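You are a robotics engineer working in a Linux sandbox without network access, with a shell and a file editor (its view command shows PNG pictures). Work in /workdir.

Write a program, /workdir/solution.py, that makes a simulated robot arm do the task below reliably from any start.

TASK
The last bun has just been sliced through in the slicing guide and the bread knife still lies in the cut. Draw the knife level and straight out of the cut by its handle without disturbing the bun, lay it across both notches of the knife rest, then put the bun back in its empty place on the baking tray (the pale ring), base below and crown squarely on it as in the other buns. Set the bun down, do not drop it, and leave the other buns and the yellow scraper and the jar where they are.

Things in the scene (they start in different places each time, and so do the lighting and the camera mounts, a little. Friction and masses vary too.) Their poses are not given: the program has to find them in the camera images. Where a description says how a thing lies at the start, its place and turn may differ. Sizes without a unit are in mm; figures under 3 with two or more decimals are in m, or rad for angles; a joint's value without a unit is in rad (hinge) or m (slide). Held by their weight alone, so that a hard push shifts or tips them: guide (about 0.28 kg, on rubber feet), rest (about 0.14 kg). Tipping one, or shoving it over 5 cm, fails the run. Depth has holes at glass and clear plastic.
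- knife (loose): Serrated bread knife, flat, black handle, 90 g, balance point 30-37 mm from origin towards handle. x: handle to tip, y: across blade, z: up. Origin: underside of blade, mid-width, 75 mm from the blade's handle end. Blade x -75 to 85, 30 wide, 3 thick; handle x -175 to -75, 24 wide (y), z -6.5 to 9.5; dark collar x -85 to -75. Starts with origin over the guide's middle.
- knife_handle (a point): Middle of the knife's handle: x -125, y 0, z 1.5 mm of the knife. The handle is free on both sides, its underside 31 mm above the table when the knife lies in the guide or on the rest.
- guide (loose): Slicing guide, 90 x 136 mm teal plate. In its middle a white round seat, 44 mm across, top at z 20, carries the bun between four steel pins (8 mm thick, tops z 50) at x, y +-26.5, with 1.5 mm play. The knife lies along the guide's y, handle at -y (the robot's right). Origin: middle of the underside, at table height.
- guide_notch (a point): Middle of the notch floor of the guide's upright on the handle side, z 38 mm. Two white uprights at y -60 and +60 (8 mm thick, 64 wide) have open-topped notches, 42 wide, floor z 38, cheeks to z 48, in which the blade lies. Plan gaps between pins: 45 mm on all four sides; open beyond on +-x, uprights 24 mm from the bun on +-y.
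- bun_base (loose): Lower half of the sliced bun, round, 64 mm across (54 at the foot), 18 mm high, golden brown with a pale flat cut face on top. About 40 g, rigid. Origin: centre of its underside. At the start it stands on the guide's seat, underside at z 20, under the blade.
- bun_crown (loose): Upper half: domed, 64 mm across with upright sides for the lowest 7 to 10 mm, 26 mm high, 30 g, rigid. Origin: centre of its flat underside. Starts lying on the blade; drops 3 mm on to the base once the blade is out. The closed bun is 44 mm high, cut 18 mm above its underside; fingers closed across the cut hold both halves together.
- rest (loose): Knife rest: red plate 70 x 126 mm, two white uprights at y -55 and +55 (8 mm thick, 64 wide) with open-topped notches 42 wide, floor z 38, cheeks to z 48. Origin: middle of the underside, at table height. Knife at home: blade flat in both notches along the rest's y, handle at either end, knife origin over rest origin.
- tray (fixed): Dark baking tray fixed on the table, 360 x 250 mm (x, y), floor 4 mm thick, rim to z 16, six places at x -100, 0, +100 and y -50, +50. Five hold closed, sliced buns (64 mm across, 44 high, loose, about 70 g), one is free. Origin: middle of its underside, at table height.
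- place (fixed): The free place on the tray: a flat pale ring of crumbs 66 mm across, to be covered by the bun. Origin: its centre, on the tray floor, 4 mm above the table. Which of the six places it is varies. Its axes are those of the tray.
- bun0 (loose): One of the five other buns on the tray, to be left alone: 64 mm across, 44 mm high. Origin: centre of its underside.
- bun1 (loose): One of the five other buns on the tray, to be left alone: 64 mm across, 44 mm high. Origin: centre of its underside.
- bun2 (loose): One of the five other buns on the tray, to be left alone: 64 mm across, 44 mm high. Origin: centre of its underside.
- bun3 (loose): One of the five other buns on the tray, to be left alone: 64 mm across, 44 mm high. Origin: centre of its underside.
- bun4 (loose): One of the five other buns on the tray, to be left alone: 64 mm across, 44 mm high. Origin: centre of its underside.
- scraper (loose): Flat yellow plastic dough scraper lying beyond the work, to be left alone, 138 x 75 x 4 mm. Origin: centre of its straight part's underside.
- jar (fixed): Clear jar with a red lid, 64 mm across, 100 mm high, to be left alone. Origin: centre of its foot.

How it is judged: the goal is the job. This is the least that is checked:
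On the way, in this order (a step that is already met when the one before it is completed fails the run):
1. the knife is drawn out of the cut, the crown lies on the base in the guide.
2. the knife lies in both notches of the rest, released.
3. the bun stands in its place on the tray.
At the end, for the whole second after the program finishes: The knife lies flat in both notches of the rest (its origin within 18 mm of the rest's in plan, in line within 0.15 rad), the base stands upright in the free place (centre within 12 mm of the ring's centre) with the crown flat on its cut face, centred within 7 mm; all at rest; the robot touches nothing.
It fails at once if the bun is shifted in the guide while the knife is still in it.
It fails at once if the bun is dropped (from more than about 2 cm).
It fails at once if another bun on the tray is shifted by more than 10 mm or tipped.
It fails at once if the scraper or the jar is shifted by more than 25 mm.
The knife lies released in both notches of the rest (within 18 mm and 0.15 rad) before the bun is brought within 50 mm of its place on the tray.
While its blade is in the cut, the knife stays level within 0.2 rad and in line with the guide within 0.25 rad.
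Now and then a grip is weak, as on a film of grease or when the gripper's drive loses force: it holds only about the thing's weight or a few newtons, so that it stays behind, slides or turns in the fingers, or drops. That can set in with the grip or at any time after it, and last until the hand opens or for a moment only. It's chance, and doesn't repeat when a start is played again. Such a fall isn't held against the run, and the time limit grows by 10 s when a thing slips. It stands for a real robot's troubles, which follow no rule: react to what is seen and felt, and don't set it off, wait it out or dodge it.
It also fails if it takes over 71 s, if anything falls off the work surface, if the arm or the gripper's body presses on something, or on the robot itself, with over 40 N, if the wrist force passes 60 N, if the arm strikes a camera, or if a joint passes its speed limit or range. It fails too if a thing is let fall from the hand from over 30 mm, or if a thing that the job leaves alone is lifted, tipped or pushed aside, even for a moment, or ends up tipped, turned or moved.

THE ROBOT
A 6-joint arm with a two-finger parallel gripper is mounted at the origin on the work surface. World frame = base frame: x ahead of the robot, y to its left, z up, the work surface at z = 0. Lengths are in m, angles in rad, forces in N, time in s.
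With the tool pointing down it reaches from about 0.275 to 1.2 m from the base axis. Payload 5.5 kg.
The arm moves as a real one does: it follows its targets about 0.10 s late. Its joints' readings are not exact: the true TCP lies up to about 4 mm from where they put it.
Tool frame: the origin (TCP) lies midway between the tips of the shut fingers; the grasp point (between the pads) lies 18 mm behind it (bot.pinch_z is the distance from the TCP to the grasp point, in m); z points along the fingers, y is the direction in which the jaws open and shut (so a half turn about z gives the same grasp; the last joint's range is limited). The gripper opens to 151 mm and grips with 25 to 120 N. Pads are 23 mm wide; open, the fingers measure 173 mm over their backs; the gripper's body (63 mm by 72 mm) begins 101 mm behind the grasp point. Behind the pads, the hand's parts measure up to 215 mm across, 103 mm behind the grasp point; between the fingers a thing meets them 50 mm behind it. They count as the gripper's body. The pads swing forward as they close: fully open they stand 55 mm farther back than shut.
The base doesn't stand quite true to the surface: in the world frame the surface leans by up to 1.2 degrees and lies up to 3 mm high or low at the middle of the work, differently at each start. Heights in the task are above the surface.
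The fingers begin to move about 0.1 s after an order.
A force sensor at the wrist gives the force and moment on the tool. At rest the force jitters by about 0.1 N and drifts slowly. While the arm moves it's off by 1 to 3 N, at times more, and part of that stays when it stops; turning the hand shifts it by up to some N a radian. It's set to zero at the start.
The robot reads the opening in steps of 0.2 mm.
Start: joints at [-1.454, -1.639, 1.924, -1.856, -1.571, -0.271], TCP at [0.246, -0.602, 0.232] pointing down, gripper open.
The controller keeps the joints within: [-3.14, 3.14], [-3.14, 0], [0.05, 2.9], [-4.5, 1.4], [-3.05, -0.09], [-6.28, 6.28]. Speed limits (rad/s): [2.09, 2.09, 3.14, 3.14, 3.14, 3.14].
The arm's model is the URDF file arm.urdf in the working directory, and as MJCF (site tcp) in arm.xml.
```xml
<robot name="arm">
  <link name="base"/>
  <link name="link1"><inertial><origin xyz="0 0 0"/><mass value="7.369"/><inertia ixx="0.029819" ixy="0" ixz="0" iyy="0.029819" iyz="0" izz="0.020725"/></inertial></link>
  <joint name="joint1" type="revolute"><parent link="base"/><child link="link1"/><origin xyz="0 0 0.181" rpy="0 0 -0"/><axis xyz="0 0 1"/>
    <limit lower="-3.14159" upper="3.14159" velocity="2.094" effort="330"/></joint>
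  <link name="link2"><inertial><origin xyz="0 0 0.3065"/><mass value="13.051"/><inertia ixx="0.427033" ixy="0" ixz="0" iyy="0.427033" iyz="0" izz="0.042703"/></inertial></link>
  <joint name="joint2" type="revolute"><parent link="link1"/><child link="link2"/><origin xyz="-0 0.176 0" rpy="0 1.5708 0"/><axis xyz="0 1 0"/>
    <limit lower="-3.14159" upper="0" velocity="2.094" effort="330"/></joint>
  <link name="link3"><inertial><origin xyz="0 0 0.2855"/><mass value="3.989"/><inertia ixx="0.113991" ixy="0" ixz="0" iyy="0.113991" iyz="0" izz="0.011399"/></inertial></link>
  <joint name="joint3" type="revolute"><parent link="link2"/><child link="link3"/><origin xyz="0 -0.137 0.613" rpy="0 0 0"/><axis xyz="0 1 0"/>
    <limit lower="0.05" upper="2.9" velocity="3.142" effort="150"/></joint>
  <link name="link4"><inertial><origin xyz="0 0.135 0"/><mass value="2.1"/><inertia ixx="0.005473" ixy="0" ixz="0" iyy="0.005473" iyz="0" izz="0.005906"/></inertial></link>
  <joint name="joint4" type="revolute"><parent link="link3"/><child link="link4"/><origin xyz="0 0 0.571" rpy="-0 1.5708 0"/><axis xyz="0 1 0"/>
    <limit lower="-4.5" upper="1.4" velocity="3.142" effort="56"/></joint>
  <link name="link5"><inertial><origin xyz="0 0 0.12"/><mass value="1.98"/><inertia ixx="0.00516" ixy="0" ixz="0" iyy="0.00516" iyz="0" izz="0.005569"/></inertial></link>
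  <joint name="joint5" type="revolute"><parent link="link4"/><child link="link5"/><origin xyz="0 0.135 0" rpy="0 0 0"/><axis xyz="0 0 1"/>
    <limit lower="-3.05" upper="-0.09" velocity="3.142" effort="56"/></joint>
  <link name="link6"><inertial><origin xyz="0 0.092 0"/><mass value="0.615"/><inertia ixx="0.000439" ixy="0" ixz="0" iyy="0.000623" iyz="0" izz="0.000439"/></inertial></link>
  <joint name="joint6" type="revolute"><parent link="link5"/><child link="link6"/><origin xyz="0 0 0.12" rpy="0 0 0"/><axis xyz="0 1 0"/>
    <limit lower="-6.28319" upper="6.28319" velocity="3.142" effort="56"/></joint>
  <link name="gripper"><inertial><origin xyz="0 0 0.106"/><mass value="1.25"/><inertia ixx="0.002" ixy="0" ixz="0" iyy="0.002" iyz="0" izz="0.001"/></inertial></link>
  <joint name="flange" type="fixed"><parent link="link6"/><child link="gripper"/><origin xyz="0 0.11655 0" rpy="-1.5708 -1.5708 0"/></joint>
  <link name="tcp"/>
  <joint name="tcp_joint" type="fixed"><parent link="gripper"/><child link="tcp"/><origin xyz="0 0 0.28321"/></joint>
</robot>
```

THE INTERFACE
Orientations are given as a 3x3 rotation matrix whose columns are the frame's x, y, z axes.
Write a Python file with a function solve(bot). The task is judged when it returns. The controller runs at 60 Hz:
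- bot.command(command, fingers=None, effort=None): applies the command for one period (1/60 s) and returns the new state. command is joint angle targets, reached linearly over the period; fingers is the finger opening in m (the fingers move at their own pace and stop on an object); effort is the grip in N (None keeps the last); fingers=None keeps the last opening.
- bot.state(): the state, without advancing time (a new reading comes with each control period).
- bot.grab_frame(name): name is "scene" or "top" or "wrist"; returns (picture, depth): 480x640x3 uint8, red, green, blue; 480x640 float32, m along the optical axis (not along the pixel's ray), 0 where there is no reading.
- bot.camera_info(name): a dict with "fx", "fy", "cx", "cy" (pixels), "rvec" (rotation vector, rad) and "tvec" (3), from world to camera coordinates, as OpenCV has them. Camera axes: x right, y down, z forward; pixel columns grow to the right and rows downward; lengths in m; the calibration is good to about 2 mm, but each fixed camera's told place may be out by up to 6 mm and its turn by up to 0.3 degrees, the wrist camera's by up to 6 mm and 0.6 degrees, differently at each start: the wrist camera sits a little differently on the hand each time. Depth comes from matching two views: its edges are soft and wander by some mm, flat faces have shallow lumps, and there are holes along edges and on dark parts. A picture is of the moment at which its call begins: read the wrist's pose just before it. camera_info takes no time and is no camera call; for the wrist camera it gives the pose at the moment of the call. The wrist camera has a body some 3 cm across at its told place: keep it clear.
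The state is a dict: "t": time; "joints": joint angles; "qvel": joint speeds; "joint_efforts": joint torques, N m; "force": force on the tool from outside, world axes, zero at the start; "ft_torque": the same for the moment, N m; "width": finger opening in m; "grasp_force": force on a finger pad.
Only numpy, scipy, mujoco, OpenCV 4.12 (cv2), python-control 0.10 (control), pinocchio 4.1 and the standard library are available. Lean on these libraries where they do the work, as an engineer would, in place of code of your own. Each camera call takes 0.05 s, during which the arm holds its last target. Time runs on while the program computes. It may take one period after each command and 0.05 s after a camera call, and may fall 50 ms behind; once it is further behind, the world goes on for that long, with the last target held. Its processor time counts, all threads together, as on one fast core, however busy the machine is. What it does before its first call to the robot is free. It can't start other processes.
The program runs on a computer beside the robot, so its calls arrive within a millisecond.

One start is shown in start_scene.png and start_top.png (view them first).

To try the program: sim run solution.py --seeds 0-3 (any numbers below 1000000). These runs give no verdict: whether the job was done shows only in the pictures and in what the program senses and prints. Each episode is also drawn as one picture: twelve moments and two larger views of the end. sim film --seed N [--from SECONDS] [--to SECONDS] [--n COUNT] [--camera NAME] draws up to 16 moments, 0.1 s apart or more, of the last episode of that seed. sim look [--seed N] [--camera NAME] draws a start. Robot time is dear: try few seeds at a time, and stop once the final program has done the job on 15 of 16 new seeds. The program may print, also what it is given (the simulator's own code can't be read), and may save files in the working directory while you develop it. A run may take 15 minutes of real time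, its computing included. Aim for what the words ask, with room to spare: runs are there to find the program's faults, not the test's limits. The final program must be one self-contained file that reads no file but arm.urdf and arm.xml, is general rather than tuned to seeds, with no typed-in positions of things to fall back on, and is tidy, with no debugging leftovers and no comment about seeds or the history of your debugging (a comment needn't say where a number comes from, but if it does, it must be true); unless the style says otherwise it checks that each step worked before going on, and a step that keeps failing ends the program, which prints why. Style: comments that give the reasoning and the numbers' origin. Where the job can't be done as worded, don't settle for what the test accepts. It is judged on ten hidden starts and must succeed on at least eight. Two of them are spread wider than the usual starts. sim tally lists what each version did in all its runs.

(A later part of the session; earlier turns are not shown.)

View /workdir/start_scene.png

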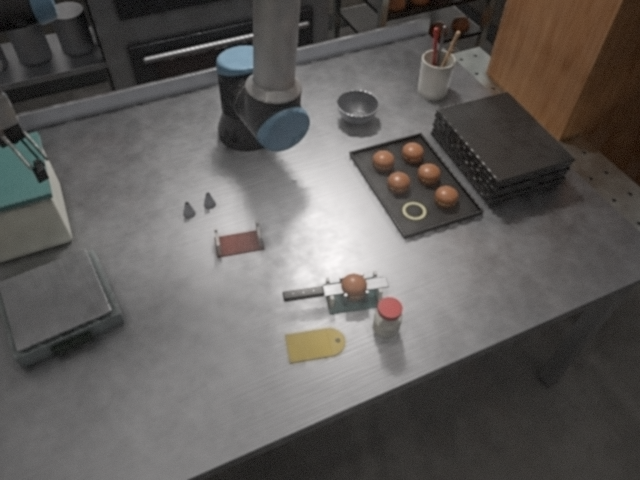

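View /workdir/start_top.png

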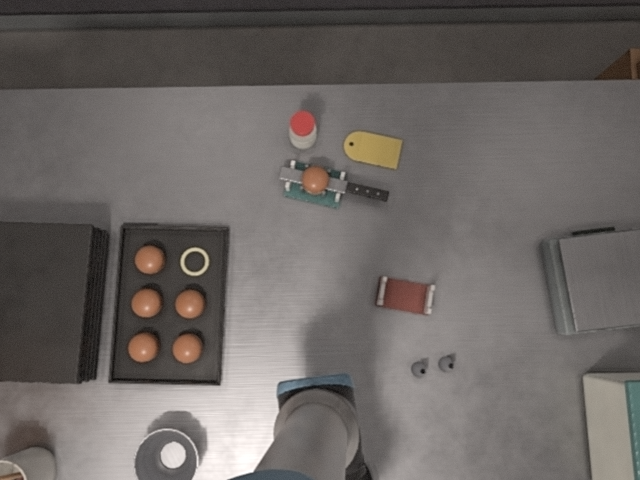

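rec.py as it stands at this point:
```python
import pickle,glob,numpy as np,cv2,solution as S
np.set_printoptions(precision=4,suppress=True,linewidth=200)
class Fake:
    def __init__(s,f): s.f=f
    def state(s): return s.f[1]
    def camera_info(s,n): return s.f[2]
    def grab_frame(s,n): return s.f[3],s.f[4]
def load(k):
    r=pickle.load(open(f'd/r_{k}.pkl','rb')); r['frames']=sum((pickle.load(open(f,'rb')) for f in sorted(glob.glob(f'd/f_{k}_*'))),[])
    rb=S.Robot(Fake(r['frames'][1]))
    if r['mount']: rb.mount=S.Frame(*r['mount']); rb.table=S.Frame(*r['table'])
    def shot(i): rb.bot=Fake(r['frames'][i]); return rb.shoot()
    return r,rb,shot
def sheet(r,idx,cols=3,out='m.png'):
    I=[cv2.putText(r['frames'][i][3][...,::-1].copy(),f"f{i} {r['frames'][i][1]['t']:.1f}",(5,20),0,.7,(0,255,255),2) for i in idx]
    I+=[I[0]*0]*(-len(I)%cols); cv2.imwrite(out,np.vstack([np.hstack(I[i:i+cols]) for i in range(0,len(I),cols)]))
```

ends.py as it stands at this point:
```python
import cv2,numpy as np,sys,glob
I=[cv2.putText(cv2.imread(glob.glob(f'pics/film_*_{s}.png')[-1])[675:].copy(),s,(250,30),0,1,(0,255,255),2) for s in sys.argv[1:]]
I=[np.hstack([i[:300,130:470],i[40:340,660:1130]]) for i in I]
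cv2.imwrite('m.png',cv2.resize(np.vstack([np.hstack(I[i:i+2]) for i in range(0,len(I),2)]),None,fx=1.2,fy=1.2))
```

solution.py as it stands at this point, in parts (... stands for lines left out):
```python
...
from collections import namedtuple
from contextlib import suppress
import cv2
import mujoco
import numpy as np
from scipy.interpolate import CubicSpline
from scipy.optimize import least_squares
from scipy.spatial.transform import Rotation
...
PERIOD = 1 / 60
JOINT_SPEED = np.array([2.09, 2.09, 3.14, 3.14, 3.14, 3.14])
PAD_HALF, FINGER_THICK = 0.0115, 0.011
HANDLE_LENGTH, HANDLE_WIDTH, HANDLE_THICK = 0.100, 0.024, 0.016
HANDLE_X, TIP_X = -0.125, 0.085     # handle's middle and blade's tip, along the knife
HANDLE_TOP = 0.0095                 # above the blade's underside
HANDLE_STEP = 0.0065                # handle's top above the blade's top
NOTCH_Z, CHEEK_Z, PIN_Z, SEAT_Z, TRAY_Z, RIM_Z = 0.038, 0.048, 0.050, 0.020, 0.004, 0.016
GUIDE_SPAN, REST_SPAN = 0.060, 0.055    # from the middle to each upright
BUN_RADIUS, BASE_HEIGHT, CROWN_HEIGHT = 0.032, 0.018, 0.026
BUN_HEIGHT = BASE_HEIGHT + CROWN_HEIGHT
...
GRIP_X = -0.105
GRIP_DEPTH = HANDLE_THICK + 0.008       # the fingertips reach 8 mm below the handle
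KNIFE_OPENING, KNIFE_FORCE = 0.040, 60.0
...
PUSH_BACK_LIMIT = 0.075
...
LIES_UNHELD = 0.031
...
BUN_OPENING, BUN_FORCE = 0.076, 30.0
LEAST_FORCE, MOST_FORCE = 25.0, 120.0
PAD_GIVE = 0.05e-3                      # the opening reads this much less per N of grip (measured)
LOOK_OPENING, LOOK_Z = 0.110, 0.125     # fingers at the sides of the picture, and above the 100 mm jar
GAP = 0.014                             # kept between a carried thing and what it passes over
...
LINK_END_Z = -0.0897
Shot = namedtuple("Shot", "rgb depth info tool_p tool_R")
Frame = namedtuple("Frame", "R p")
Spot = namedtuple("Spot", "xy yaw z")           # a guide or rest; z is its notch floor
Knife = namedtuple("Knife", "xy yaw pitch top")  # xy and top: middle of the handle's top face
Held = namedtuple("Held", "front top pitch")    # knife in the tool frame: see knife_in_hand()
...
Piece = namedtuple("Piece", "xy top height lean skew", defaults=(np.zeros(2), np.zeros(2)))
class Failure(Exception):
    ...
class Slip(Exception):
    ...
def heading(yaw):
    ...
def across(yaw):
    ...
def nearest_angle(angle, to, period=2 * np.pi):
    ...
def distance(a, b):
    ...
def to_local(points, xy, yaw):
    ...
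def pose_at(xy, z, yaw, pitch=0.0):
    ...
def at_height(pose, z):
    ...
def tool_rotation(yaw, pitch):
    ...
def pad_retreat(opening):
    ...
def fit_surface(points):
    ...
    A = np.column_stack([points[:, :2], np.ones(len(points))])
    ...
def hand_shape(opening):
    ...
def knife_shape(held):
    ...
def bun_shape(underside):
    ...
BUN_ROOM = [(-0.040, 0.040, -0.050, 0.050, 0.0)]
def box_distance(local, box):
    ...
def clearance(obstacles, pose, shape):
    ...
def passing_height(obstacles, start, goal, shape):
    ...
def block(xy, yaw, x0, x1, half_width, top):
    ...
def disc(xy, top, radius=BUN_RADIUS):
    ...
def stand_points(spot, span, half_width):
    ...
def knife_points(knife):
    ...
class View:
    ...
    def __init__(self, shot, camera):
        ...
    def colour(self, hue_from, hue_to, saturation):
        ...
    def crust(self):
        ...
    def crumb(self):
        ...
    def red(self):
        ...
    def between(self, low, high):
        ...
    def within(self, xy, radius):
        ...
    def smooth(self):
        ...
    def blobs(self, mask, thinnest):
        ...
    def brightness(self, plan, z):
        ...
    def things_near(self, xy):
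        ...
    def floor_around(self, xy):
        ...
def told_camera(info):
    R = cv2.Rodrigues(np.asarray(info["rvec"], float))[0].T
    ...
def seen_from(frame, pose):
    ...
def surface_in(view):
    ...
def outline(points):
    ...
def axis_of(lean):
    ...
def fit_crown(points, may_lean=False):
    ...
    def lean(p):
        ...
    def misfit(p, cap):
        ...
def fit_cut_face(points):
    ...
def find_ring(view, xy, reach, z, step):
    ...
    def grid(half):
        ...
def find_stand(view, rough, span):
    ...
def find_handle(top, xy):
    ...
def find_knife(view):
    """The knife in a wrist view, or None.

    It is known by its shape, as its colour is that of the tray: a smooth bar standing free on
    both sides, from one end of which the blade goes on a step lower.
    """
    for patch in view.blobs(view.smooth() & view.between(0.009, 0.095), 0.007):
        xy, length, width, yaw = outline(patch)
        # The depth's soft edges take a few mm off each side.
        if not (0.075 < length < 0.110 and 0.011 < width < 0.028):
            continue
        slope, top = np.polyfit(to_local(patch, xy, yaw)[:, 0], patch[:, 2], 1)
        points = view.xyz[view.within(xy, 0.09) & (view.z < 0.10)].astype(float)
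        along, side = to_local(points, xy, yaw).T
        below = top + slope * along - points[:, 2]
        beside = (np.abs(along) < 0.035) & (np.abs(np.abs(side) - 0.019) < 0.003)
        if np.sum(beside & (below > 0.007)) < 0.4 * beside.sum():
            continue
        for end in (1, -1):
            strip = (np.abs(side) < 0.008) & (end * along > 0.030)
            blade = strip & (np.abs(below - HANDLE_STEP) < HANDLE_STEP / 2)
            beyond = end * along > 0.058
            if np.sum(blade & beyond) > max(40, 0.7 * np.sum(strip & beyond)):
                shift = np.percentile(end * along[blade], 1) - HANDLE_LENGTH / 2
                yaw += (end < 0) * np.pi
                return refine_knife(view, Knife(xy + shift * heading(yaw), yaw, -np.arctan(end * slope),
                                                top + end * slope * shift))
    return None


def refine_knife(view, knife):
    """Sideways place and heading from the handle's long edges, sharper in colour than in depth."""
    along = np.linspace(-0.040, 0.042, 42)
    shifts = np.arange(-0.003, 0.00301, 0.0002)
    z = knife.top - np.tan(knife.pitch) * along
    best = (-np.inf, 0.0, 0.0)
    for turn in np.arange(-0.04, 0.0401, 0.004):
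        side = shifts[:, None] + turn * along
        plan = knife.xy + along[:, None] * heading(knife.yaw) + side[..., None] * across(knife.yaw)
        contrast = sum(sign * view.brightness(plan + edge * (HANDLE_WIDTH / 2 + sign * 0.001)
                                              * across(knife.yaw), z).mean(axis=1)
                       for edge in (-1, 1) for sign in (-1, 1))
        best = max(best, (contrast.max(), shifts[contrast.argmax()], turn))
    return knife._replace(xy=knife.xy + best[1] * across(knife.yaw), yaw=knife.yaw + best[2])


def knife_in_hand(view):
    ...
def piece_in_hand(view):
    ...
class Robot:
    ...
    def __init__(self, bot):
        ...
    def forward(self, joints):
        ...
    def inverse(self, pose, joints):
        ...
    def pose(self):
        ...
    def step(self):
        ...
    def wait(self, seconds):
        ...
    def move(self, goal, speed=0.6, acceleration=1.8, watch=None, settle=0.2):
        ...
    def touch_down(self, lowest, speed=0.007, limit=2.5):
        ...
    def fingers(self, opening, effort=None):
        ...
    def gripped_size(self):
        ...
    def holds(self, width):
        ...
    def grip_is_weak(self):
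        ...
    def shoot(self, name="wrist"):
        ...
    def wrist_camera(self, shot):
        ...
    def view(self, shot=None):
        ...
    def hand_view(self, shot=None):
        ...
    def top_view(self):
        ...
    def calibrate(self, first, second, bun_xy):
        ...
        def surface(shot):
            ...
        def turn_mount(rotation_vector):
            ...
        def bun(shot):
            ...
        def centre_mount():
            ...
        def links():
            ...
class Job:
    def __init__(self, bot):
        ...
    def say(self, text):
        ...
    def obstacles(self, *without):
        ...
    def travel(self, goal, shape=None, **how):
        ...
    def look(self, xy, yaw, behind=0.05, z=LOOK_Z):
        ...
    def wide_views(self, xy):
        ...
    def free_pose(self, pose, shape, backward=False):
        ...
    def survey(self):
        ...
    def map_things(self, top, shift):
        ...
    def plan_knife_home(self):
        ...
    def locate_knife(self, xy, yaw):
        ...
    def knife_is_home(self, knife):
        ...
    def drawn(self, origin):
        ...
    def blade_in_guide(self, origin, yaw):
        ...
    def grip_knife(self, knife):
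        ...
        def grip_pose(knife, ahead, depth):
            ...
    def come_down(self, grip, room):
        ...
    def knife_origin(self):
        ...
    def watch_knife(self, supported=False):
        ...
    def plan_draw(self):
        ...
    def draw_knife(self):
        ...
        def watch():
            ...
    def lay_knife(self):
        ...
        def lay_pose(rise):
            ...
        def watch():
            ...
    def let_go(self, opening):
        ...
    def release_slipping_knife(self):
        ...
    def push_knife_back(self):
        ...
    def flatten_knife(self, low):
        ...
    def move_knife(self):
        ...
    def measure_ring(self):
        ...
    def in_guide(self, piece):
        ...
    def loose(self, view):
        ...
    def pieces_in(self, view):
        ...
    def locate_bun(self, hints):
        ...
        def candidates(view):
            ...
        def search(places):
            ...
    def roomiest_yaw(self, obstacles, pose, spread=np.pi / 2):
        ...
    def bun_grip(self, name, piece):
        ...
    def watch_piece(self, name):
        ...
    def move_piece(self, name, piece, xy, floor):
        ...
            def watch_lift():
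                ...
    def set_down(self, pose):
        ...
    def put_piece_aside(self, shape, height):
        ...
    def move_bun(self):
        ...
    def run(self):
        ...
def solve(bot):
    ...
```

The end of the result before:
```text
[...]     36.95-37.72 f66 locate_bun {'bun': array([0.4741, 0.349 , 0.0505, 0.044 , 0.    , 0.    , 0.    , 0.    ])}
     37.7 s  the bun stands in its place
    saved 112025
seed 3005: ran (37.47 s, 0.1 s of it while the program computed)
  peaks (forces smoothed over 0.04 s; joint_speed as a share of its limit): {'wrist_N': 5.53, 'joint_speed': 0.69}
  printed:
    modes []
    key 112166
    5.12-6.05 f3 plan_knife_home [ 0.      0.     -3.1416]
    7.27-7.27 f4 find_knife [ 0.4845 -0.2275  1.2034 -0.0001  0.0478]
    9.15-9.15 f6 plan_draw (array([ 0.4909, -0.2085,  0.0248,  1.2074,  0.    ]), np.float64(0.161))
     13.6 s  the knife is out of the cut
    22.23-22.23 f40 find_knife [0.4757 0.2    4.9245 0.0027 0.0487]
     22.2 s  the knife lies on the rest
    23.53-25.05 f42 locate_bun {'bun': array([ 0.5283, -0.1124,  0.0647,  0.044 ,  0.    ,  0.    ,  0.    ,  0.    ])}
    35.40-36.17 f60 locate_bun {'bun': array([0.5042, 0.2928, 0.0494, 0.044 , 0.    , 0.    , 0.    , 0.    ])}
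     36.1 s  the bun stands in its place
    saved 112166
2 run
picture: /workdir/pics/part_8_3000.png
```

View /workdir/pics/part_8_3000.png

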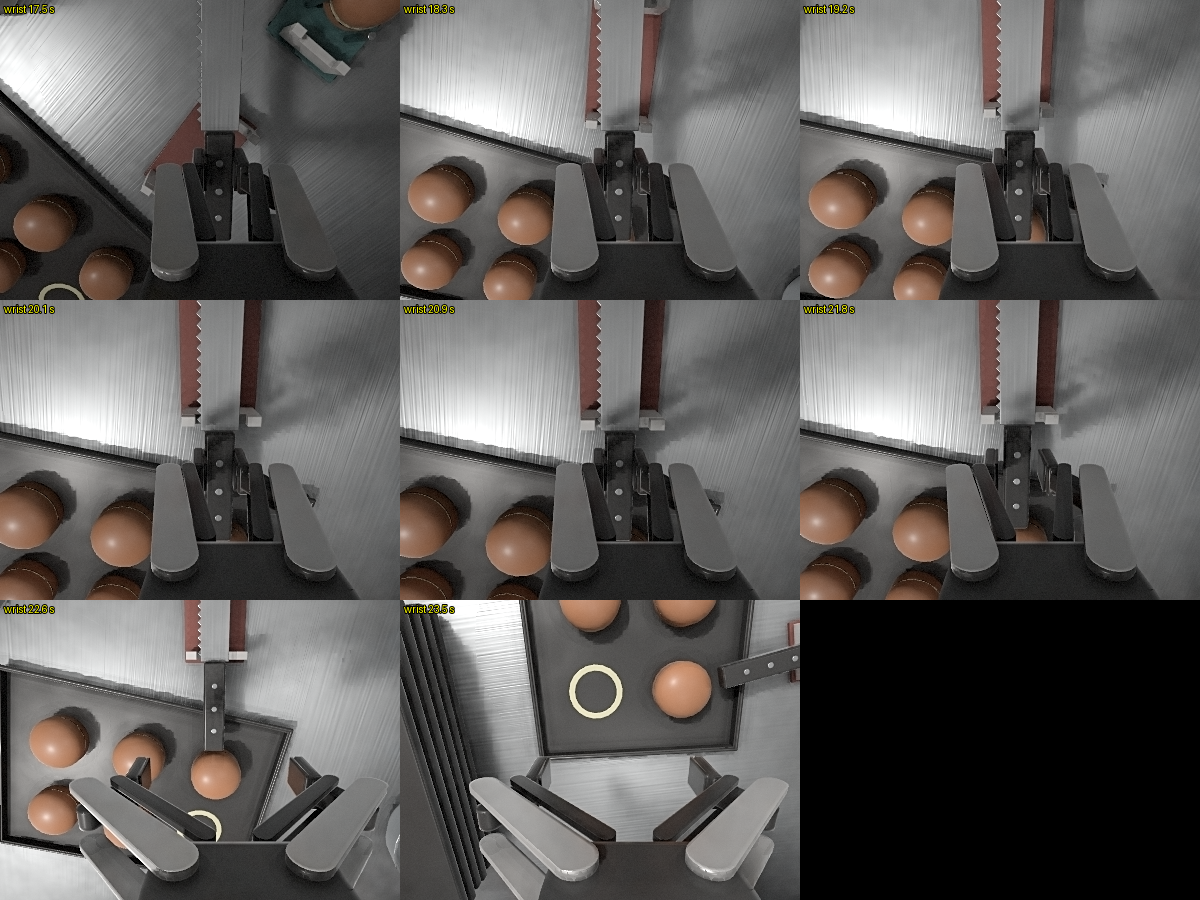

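```bash
cd /workdir; cat > t8.py <<'E'
from rec import *
orig=S.refine_knife
for f in sorted(glob.glob('d/r_*')):
    k=f[4:-4]; r,rb,shot=load(k)
    for i,fr in enumerate(r['frames']):
        if i>2 and fr[1]['width']>.1:
            v=rb.view(shot(i)); S.refine_knife=lambda v,k:k; a=S.find_knife(v)
            if a is None: continue
            b=orig(v,a); patch=[p for p in v.blobs(v.smooth()&v.between(.009,.095),.007) if S.distance(p.mean(0),a.xy)<.02][0]
            e=np.linalg.eigh(np.cov(patch[:,:2].T))[1][:,1]; pca=S.nearest_angle(np.arctan2(e[1],e[0]),a.yaw,np.pi)
            al=np.linspace(-.04,.042,42); z=b.top-np.tan(b.pitch)*al; plan=(b.xy+al[:,None]*S.heading(b.yaw))[None]
            c=sum(s*v.brightness(plan+e*(.012+s*.001)*S.across(b.yaw),z).mean() for e in(-1,1) for s in(-1,1))
            hy=S.seen_from(rb.table,S.Frame(shot(i).tool_R,shot(i).tool_p)).R; hy=S.nearest_angle(np.arctan2(hy[1,0],hy[0,0]),a.yaw)
            print(k,i,'rel hand: rect %.3f pca %.3f refined %.3f  shift %.1f contrast %.2f'%(a.yaw-hy,pca-hy,b.yaw-hy,1e3*S.to_local(b.xy,a.xy,a.yaw)[1],c))
E
python t8.py
```

```text
110429 4 rel hand: rect 0.014 pca 0.005 refined -0.002  shift 0.0 contrast 1.42
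110429 9 rel hand: rect 0.010 pca 0.012 refined 0.006  shift 0.2 contrast 1.45
110429 41 rel hand: rect 0.004 pca 0.000 refined -0.000  shift -0.4 contrast 1.37
110574 4 rel hand: rect -0.015 pca -0.016 refined -0.011  shift 0.2 contrast 1.97
110574 16 rel hand: rect 0.015 pca 0.005 refined -0.001  shift 0.2 contrast 1.82
110574 39 rel hand: rect 0.005 pca 0.000 refined 0.001  shift 0.6 contrast 1.71
110606 4 rel hand: rect 0.006 pca -0.000 refined -0.002  shift 0.2 contrast 0.93
110606 27 rel hand: rect -0.287 pca -0.282 refined -0.291  shift 0.4 contrast 0.87
110606 28 rel hand: rect 0.000 pca 0.002 refined 0.000  shift -0.6 contrast 0.80
110606 50 rel hand: rect -0.000 pca 0.002 refined -0.004  shift 0.0 contrast 1.24
110625 4 rel hand: rect -0.001 pca 0.003 refined -0.005  shift -0.6 contrast 1.10
110625 23 rel hand: rect -0.019 pca -0.004 refined 0.005  shift 0.0 contrast 1.18
110625 39 rel hand: rect -0.006 pca 0.004 refined -0.002  shift -0.6 contrast 1.19
111111 3 rel hand: rect 0.125 pca 0.110 refined 0.117  shift -0.2 contrast 1.34
111111 4 rel hand: rect -0.015 pca 0.005 refined 0.013  shift 0.0 contrast 1.93
111111 29 rel hand: rect 0.017 pca 0.008 refined 0.001  shift 1.0 contrast 1.96
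111365 4 rel hand: rect 0.003 pca 0.004 refined 0.011  shift 1.4 contrast 1.94
111365 32 rel hand: rect 0.013 pca 0.001 refined -0.003  shift 0.6 contrast 2.38
112025 4 rel hand: rect 0.006 pca -0.009 refined -0.006  shift 0.2 contrast 1.05
112025 42 rel hand: rect 0.004 pca -0.008 refined 0.044  shift -1.8 contrast 0.51
112166 4 rel hand: rect 0.010 pca 0.011 refined 0.006  shift 1.0 contrast 1.19
112166 40 rel hand: rect 0.031 pca 0.006 refined -0.005  shift 0.6 contrast 0.72
112166 41 rel hand: rect -1.363 pca -1.361 refined -1.375  shift -0.2 contrast 0.57
113798 4 rel hand: rect -0.001 pca 0.003 refined 0.003  shift 0.2 contrast 1.54
113798 29 rel hand: rect 0.016 pca 0.010 refined -0.000  shift 0.4 contrast 0.99
113798 41 rel hand: rect 0.015 pca 0.011 refined -0.001  shift 0.6 contrast 1.52
114059 4 rel hand: rect -0.001 pca 0.001 refined -0.001  shift 0.4 contrast 1.11
114059 29 rel hand: rect -0.013 pca -0.008 refined 0.003  shift 0.4 contrast 1.13
114229 4 rel hand: rect -0.010 pca -0.005 refined -0.002  shift -0.2 contrast 1.14
114229 34 rel hand: rect -0.034 pca -0.024 refined -0.026  shift 0.0 contrast 1.00
114229 37 rel hand: rect 0.010 pca -0.005 refined 0.002  shift 0.2 contrast 1.02
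114229 39 rel hand: rect 0.014 pca 0.008 refined 0.010  shift 0.4 contrast 0.94
114229 54 rel hand: rect 0.004 pca 0.000 refined -0.004  shift 2.4 contrast 0.14
114657 4 rel hand: rect 0.035 pca 0.012 refined 0.003  shift 0.0 contrast 0.87
114657 32 rel hand: rect 0.010 pca 0.008 refined 0.002  shift -0.6 contrast 1.01
114872 4 rel hand: rect -0.014 pca -0.014 refined 0.002  shift 0.4 contrast 1.61
114872 27 rel hand: rect -0.022 pca -0.016 refined -0.002  shift 0.0 contrast 1.85
114938 4 rel hand: rect -0.003 pca 0.006 refined 0.001  shift 0.2 contrast 1.36
114938 32 rel hand: rect -0.017 pca -0.006 refined 0.003  shift 0.2 contrast 1.22
```

```bash
cd /workdir; python - <<'E'
exec(open('ed.py').read())
rep('''        xy, length, width, yaw = outline(patch)
        # The depth's soft''','''        xy, length, width, _ = outline(patch)
        # The depth's soft''')
rep('''            continue
        slope, top = np.polyfit(to_local(patch''','''            continue
        axis = np.linalg.eigh(np.cov(patch[:, :2].T))[1][:, 1]
        yaw = np.arctan2(axis[1], axis[0])
        slope, top = np.polyfit(to_local(patch''')
rep('''    best = (-np.inf, 0.0, 0.0)
    for turn in np.arange(-0.04, 0.0401, 0.004):''','''    # Over the table the edges' contrast has read 0.8 or more. Over the dark tray it is less, and
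    # the estimate from depth is kept.
    best = (0.7, 0.0, 0.0)
    for turn in np.arange(-0.028, 0.0281, 0.004):''')
save()
E
python t8.py | awk '{print $1,$2,$10,$12,$14}' | paste - - - ; awk 'length>120' solution.py; sim run solution.py --seeds 4000-4007 | grep -v drawn; python ends.py 400{0..7}
```

View /workdir/m.png

```text
110429 4 -0.003 0.0 1.42	110429 9 0.004 0.2 1.44	110429 41 0.000 -0.4 1.37
110574 4 -0.012 0.2 1.96	110574 16 -0.003 0.2 1.83	110574 39 0.000 0.6 1.71
110606 4 -0.000 0.2 0.93	110606 27 -0.294 0.4 0.87	110606 28 0.002 -0.6 0.80
110606 50 -0.006 0.0 1.24	110625 4 -0.001 -0.6 1.10	110625 23 0.004 0.0 1.18
110625 39 -0.004 -0.6 1.20	111111 3 0.114 -0.2 1.34	111111 4 0.013 0.0 1.92
111111 29 0.000 1.0 1.96	111365 4 0.008 1.4 1.94	111365 32 -0.003 0.6 2.39
112025 4 -0.005 0.2 1.05	112025 42 -0.008 0.0 0.41	112025 66 -1.916 0.0 0.44
112166 4 0.007 1.0 1.20	112166 40 -0.006 0.4 0.73	112166 41 -1.361 0.0 0.43
113798 4 0.003 0.2 1.55	113798 29 0.002 0.4 0.99	113798 41 -0.001 0.6 1.52
114059 4 0.001 0.4 1.11	114059 29 0.004 0.4 1.13	114229 4 -0.001 -0.2 1.15
114229 34 -0.028 0.0 1.00	114229 37 0.003 0.2 1.01	114229 39 0.012 0.4 0.95
114229 54 0.000 0.0 -0.35	114657 4 0.000 -0.2 0.87	114657 32 0.004 -0.6 1.00
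114872 4 0.002 0.4 1.61	114872 27 -0.000 0.0 1.83	114938 4 0.002 0.2 1.37
114938 32 0.002 0.2 1.22		
seed 4000: ran (37.63 s, 0.07 s of it while the program computed)
  peaks (forces smoothed over 0.04 s; joint_speed as a share of its limit): {'wrist_N': 5.75, 'joint_speed': 0.69}
  printed:
     15.3 s  the knife is out of the cut
     20.5 s  the knife lies on the rest
     36.3 s  the bun stands in its place
seed 4001: ran (35.15 s, 0.07 s of it while the program computed)
  peaks (forces smoothed over 0.04 s; joint_speed as a share of its limit): {'wrist_N': 5.33, 'joint_speed': 0.69}
  printed:
     13.2 s  the knife is out of the cut
     20.0 s  the knife lies on the rest
     33.8 s  the bun stands in its place
seed 4002: ran (38.89 s, 0.07 s of it while the program computed)
  peaks (forces smoothed over 0.04 s; joint_speed as a share of its limit): {'wrist_N': 5.3, 'joint_speed': 0.69}
  printed:
     13.9 s  the knife is out of the cut
     21.0 s  the knife lies on the rest
     37.5 s  the bun stands in its place
seed 4003: ran (37.38 s, 0.07 s of it while the program computed)
  peaks (forces smoothed over 0.04 s; joint_speed as a share of its limit): {'wrist_N': 5.25, 'joint_speed': 0.69}
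  printed:
     13.7 s  the knife is out of the cut
     19.1 s  the knife lies on the rest
     36.0 s  the bun stands in its place
seed 4004: ran (35.63 s, 0.07 s of it while the program computed)
  peaks (forces smoothed over 0.04 s; joint_speed as a share of its limit): {'wrist_N': 6.25, 'joint_speed': 0.69}
  printed:
     14.3 s  the knife is out of the cut
     20.2 s  the knife lies on the rest
     34.3 s  the bun stands in its place
seed 4005: ran (40.07 s, 0.07 s of it while the program computed)
  peaks (forces smoothed over 0.04 s; joint_speed as a share of its limit): {'wrist_N': 7.06, 'joint_speed': 0.69}
  printed:
      9.1 s  the grip on the knife is weak
     16.7 s  the knife is out of the cut
     23.4 s  the knife lies on the rest
     38.7 s  the bun stands in its place
seed 4006: ran (42.28 s, 0.07 s of it while the program computed)
  peaks (forces smoothed over 0.04 s; joint_speed as a share of its limit): {'wrist_N': 5.79, 'joint_speed': 0.69}
  printed:
      9.5 s  the grip on the knife is weak
     17.6 s  the knife is out of the cut
     25.4 s  the knife lies on the rest
     40.9 s  the bun stands in its place
seed 4007: ran (43.55 s, 0.07 s of it while the program computed)
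  peaks (forces smoothed over 0.04 s; joint_speed as a share of its limit): {'wrist_N': 6.34, 'joint_speed': 0.69}
  printed:
      9.3 s  the grip on the knife is weak
     14.1 s  the grip on the knife is weak
     22.1 s  the knife is out of the cut
     27.8 s  the knife lies on the rest
     42.2 s  the bun stands in its place
8 run
```

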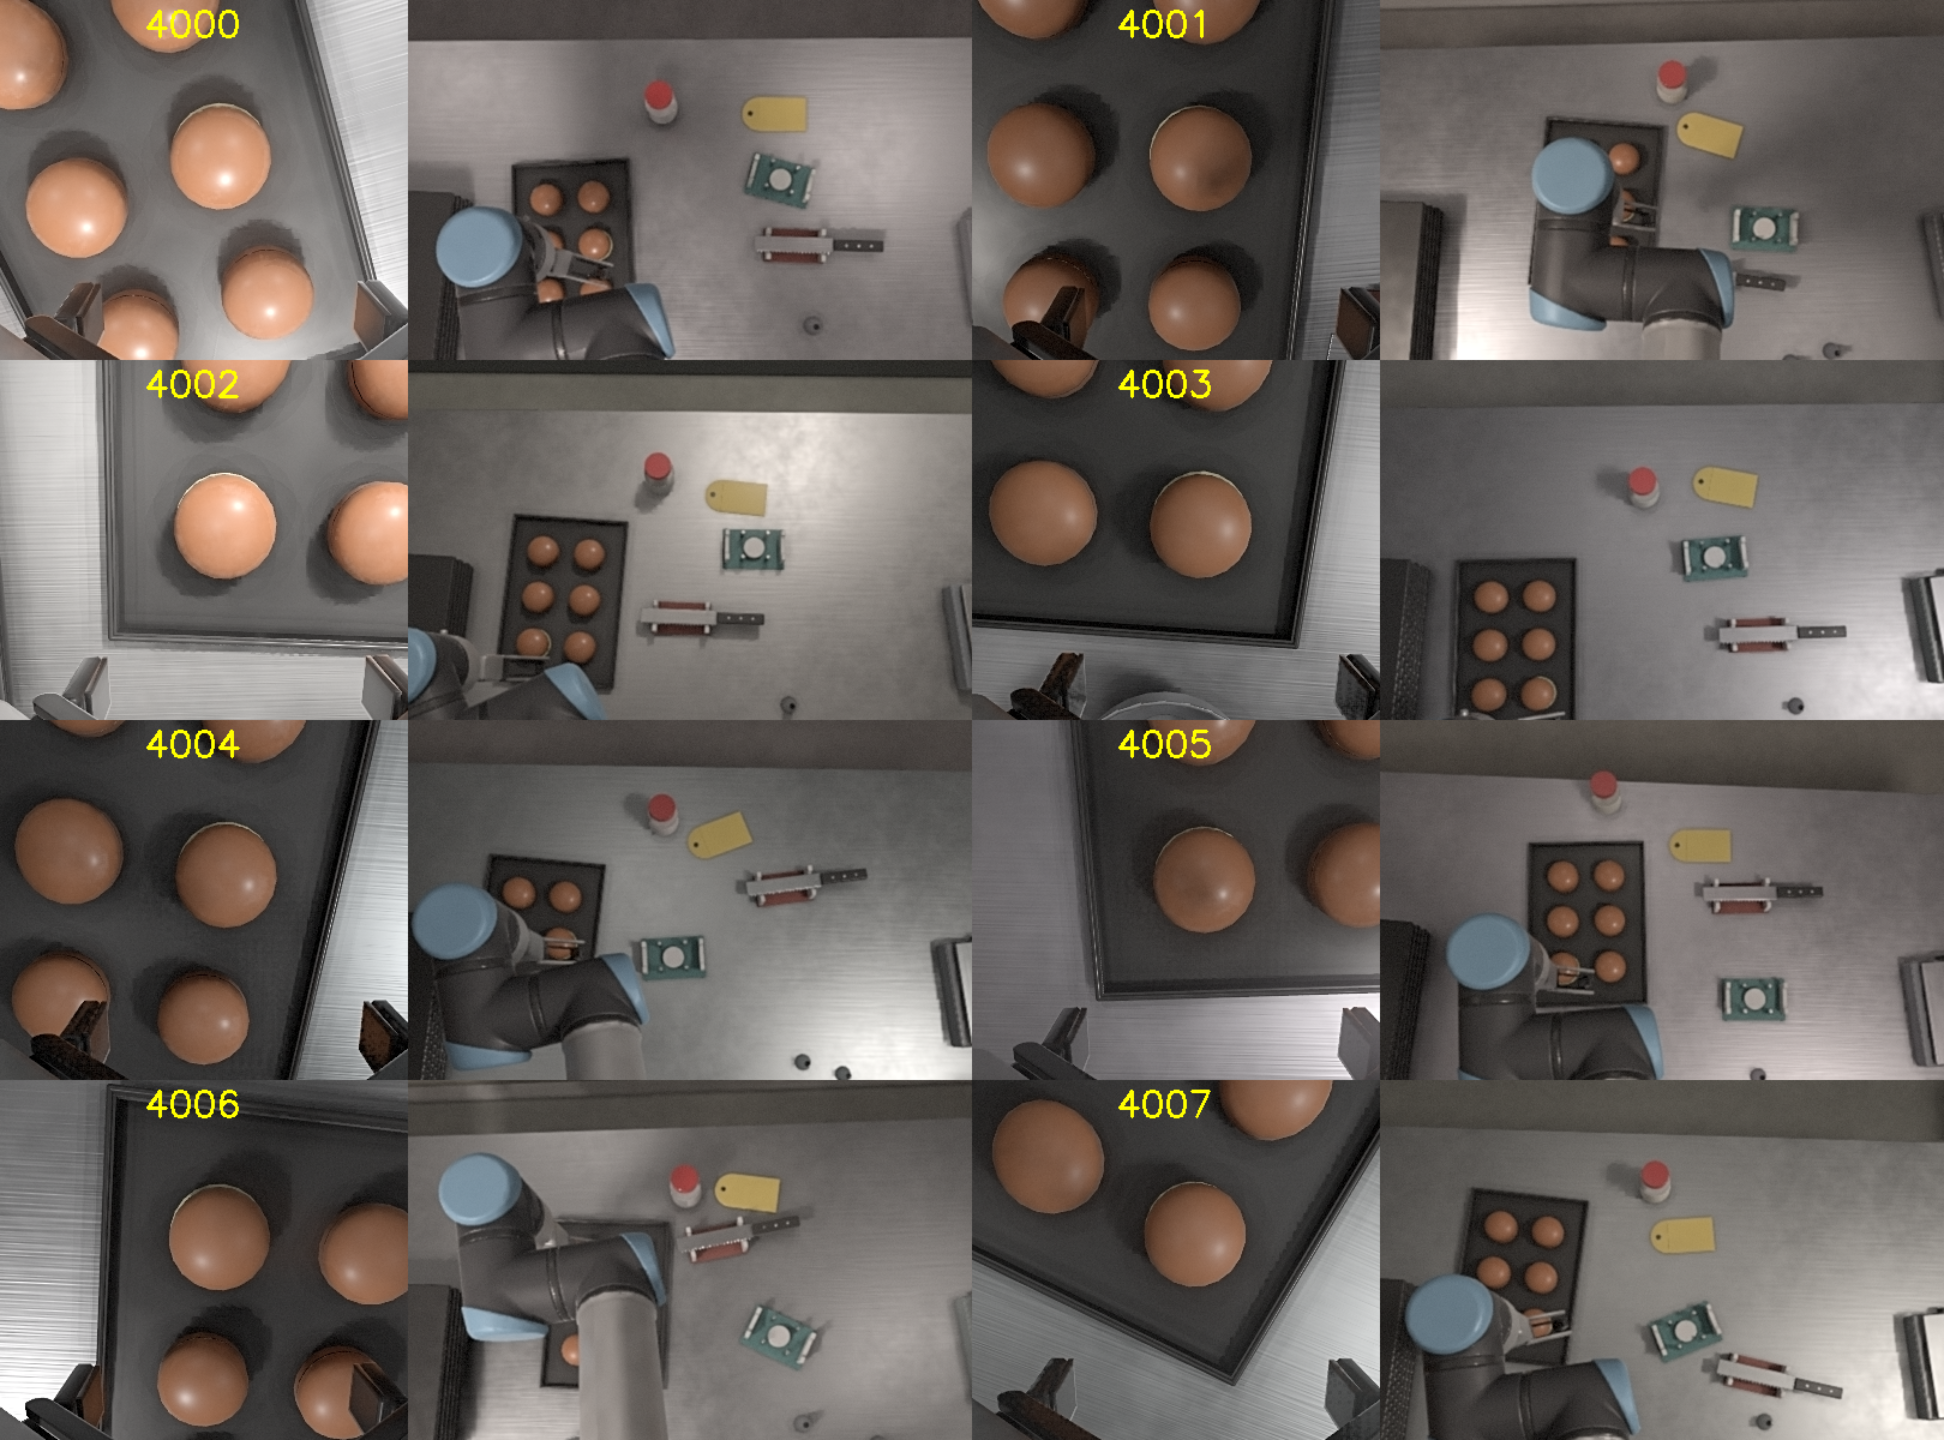

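```bash
cd /workdir && sim film --seed 4001 --from 17 --to 24 --n 8 --camera wrist; md5sum solution.py; sim run solution.py --seeds 4008-4015 | grep -v drawn; python ends.py 4008 4009 401{0..5}
```

```text
picture: /workdir/pics/part_9_4001.png
b9ed9bb982921e547a0e307e159168c0  solution.py
seed 4008: ran (35.98 s, 0.07 s of it while the program computed)
  peaks (forces smoothed over 0.04 s; joint_speed as a share of its limit): {'wrist_N': 5.8, 'joint_speed': 0.69}
  printed:
     13.8 s  the knife is out of the cut
     19.6 s  the knife lies on the rest
     34.6 s  the bun stands in its place
seed 4009: ran (40.59 s, 0.07 s of it while the program computed)
  peaks (forces smoothed over 0.04 s; joint_speed as a share of its limit): {'wrist_N': 6.29, 'joint_speed': 0.69}
  printed:
     13.9 s  the knife is out of the cut
     19.9 s  the knife lies on the rest
     25.9 s  the bun is not firmly held
     39.2 s  the bun stands in its place
seed 4010: ran (36.75 s, 0.07 s of it while the program computed)
  peaks (forces smoothed over 0.04 s; joint_speed as a share of its limit): {'wrist_N': 6.34, 'joint_speed': 0.69}
  printed:
     13.6 s  the knife is out of the cut
     20.4 s  the knife lies on the rest
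     35.4 s  the bun stands in its place
seed 4011: ran (40.06 s, 0.07 s of it while the program computed)
  peaks (forces smoothed over 0.04 s; joint_speed as a share of its limit): {'wrist_N': 6.04, 'joint_speed': 0.69}
  printed:
     13.3 s  the knife is out of the cut
     19.8 s  the knife lies on the rest
     25.7 s  the bun is not firmly held
     38.7 s  the bun stands in its place
seed 4012: ran (34.08 s, 0.07 s of it while the program computed)
  peaks (forces smoothed over 0.04 s; joint_speed as a share of its limit): {'wrist_N': 6.37, 'joint_speed': 0.69}
  printed:
     13.7 s  the knife is out of the cut
     19.0 s  the knife lies on the rest
     32.7 s  the bun stands in its place
seed 4013: ran (34.55 s, 0.07 s of it while the program computed)
  peaks (forces smoothed over 0.04 s; joint_speed as a share of its limit): {'wrist_N': 6.17, 'joint_speed': 0.69}
  printed:
     13.8 s  the knife is out of the cut
     19.9 s  the knife lies on the rest
     33.2 s  the bun stands in its place
seed 4014: ran (33.5 s, 0.08 s of it while the program computed)
  peaks (forces smoothed over 0.04 s; joint_speed as a share of its limit): {'wrist_N': 5.4, 'joint_speed': 0.69}
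  printed:
     13.5 s  the knife is out of the cut
     18.7 s  the knife lies on the rest
     32.1 s  the bun stands in its place
seed 4015: ran (35.04 s, 0.07 s of it while the program computed)
  peaks (forces smoothed over 0.04 s; joint_speed as a share of its limit): {'wrist_N': 6.69, 'joint_speed': 0.69}
  printed:
     13.7 s  the knife is out of the cut
     20.2 s  the knife lies on the rest
     33.7 s  the bun stands in its place
8 run
```

View /workdir/m.png

View /workdir/pics/part_9_4001.png

```bash
cd /workdir && sim tally solution.py | tail -40; grep -n -i -E "seed|debug|open\(|np\.save|imwrite" solution.py
```

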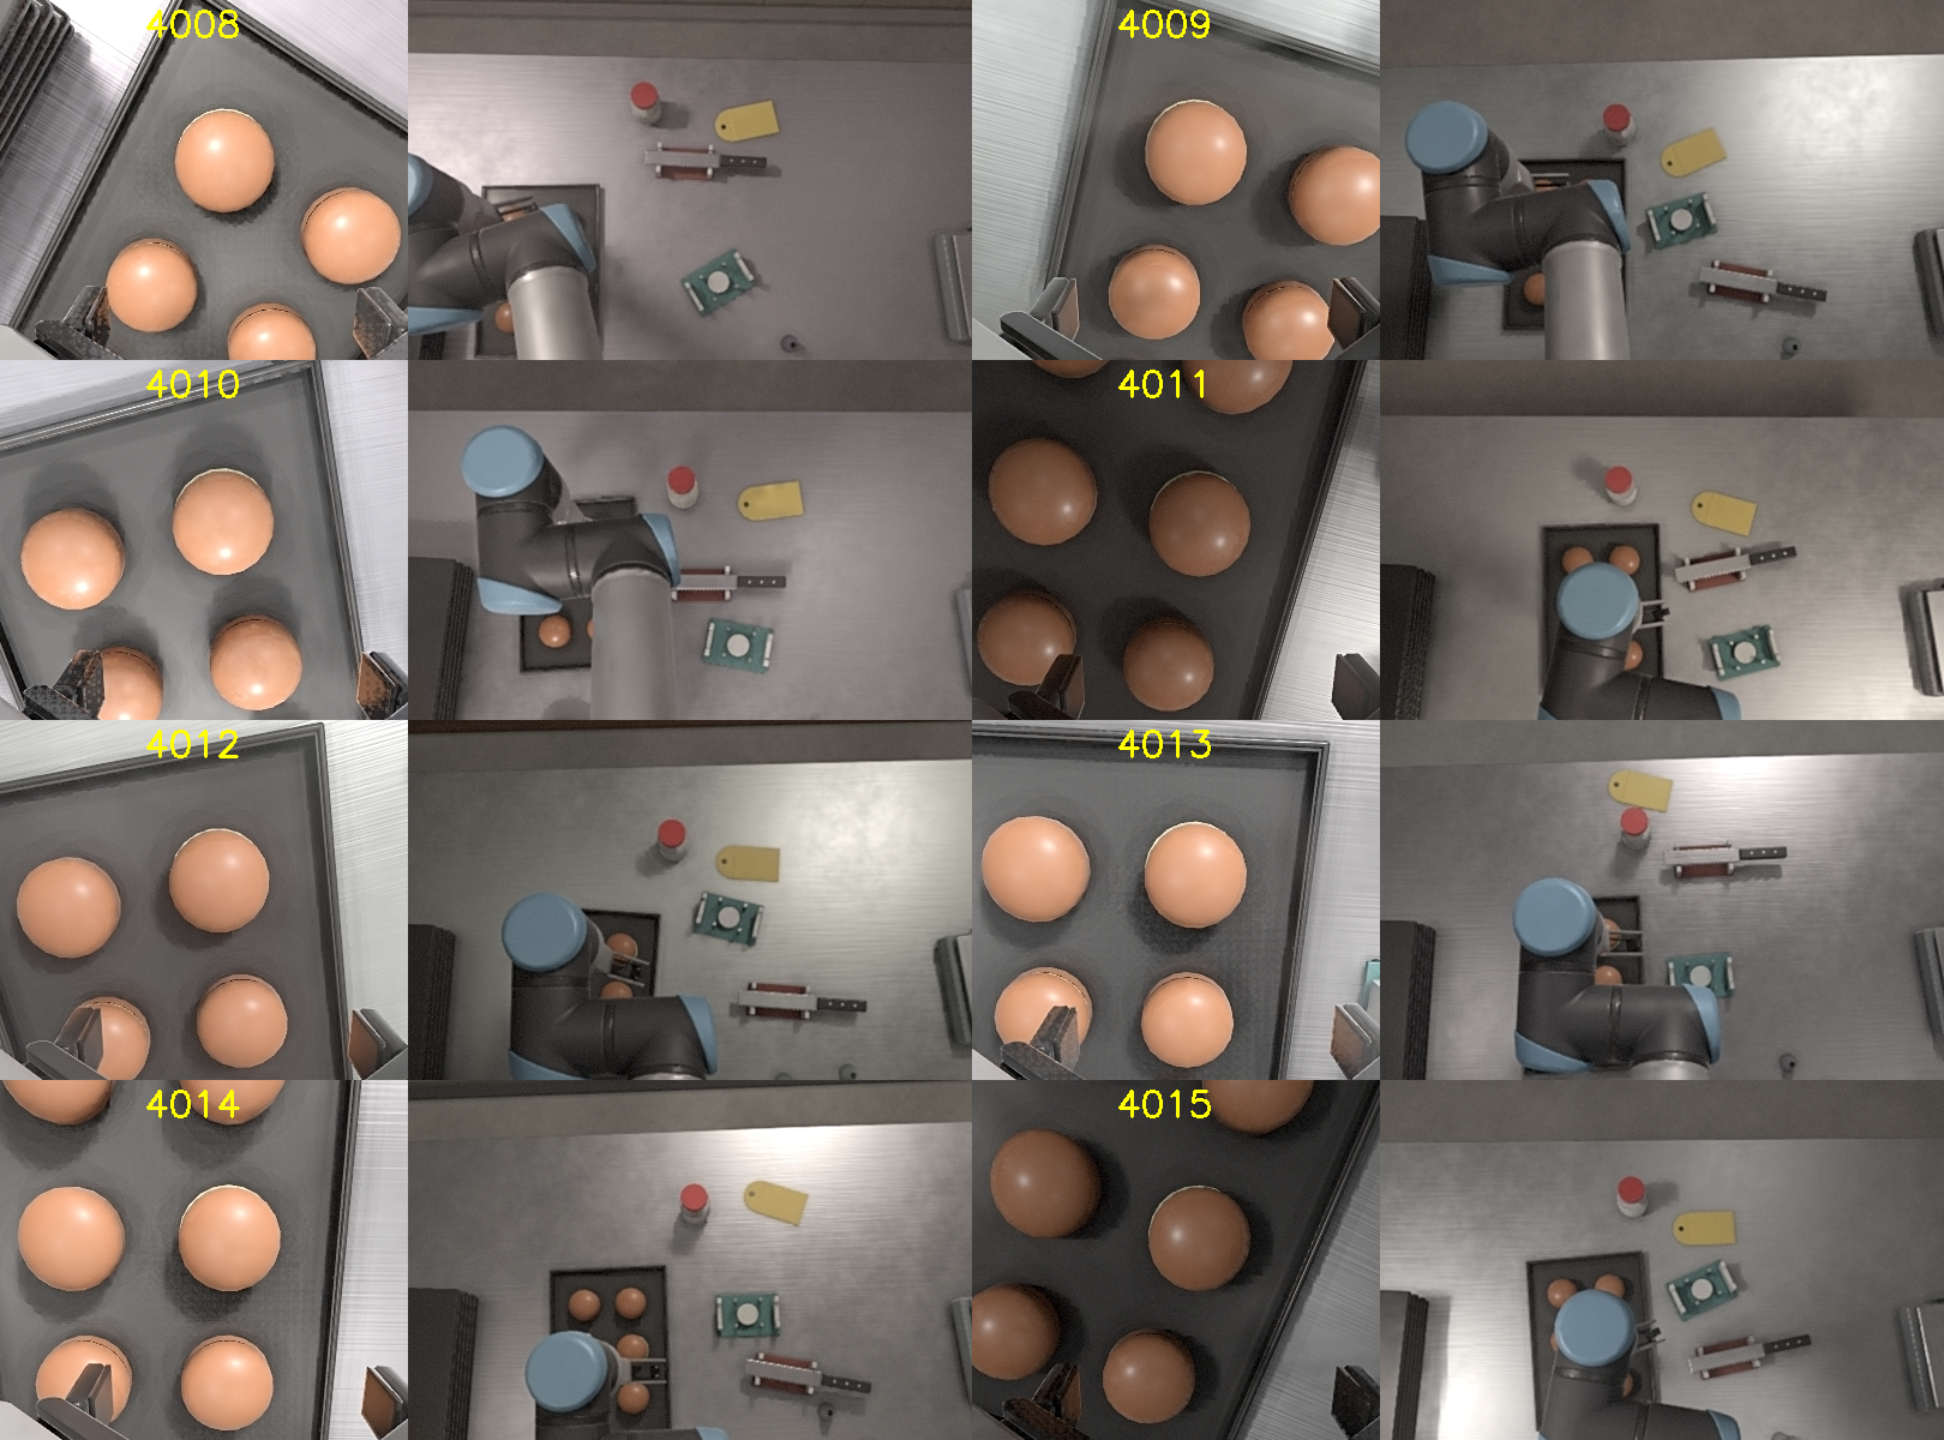

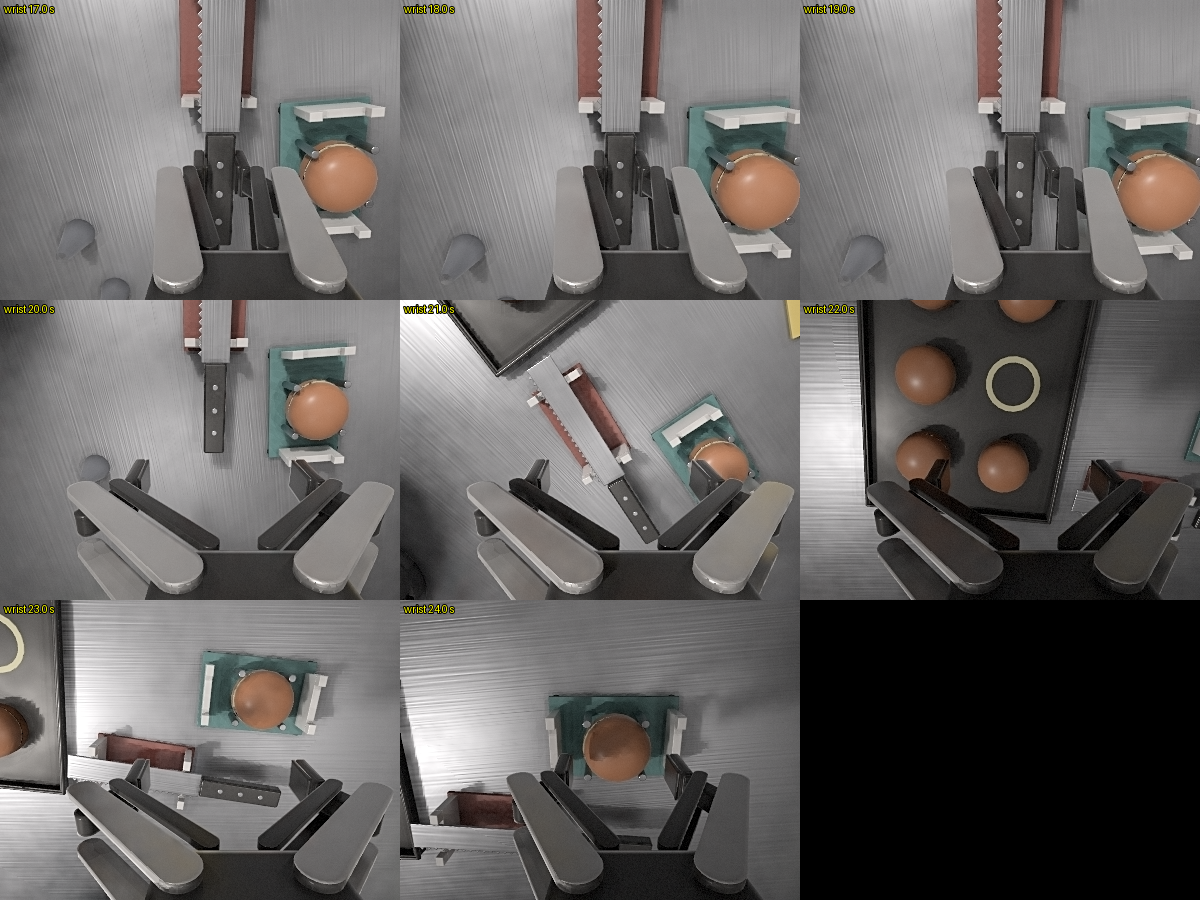

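```text
versions 1-2: 4 runs
version 3, probe2.py: 2 runs, on seeds 7-8; peak wrist force 27 N, highest fall 0 mm, largest shift of a thing to be left alone 0 mm
version 4, dev.py: 1 runs, on seeds 1; peak wrist force 6 N, highest fall 0 mm, largest shift of a thing to be left alone 0 mm
version 5, dev.py: 6 runs, on seeds 2-7; peak wrist force 61 N, highest fall 0 mm, largest shift of a thing to be left alone 0 mm
version 6, dev.py: 4 runs, on seeds 2-5; peak wrist force 9 N, highest fall 44 mm, largest shift of a thing to be left alone 0 mm
version 7, dev.py: 6 runs, on seeds 2-4,6-7; peak wrist force 18 N, highest fall 46 mm, largest shift of a thing to be left alone 10 mm
version 8, probe3.py: 30 runs, on seeds 100-129; peak wrist force 0 N, highest fall 0 mm, largest shift of a thing to be left alone 0 mm
version 9, dev.py: 4 runs, on seeds 102,105-106,109; peak wrist force 6 N, highest fall 0 mm, largest shift of a thing to be left alone 0 mm
version 10, dev.py: 4 runs, on seeds 3,5,106-107; peak wrist force 60 N, highest fall 30 mm, largest shift of a thing to be left alone 0 mm
version 11, dev.py: 6 runs, on seeds 3,5,2015,3000,3005; peak wrist force 17 N, highest fall 36 mm, largest shift of a thing to be left alone 0 mm
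version 12, solution.py: 16 runs, on seeds 2000-2015; peak wrist force 14 N, highest fall 0 mm, largest shift of a thing to be left alone 0 mm
version 13, solution.py: 9 runs, on seeds 2015,3000-3007; peak wrist force 14 N, highest fall 1 mm, largest shift of a thing to be left alone 0 mm
version 14, solution.py as it stands: 16 runs, on seeds 4000-4015; peak wrist force 7 N, highest fall 0 mm, largest shift of a thing to be left alone 0 mm
```

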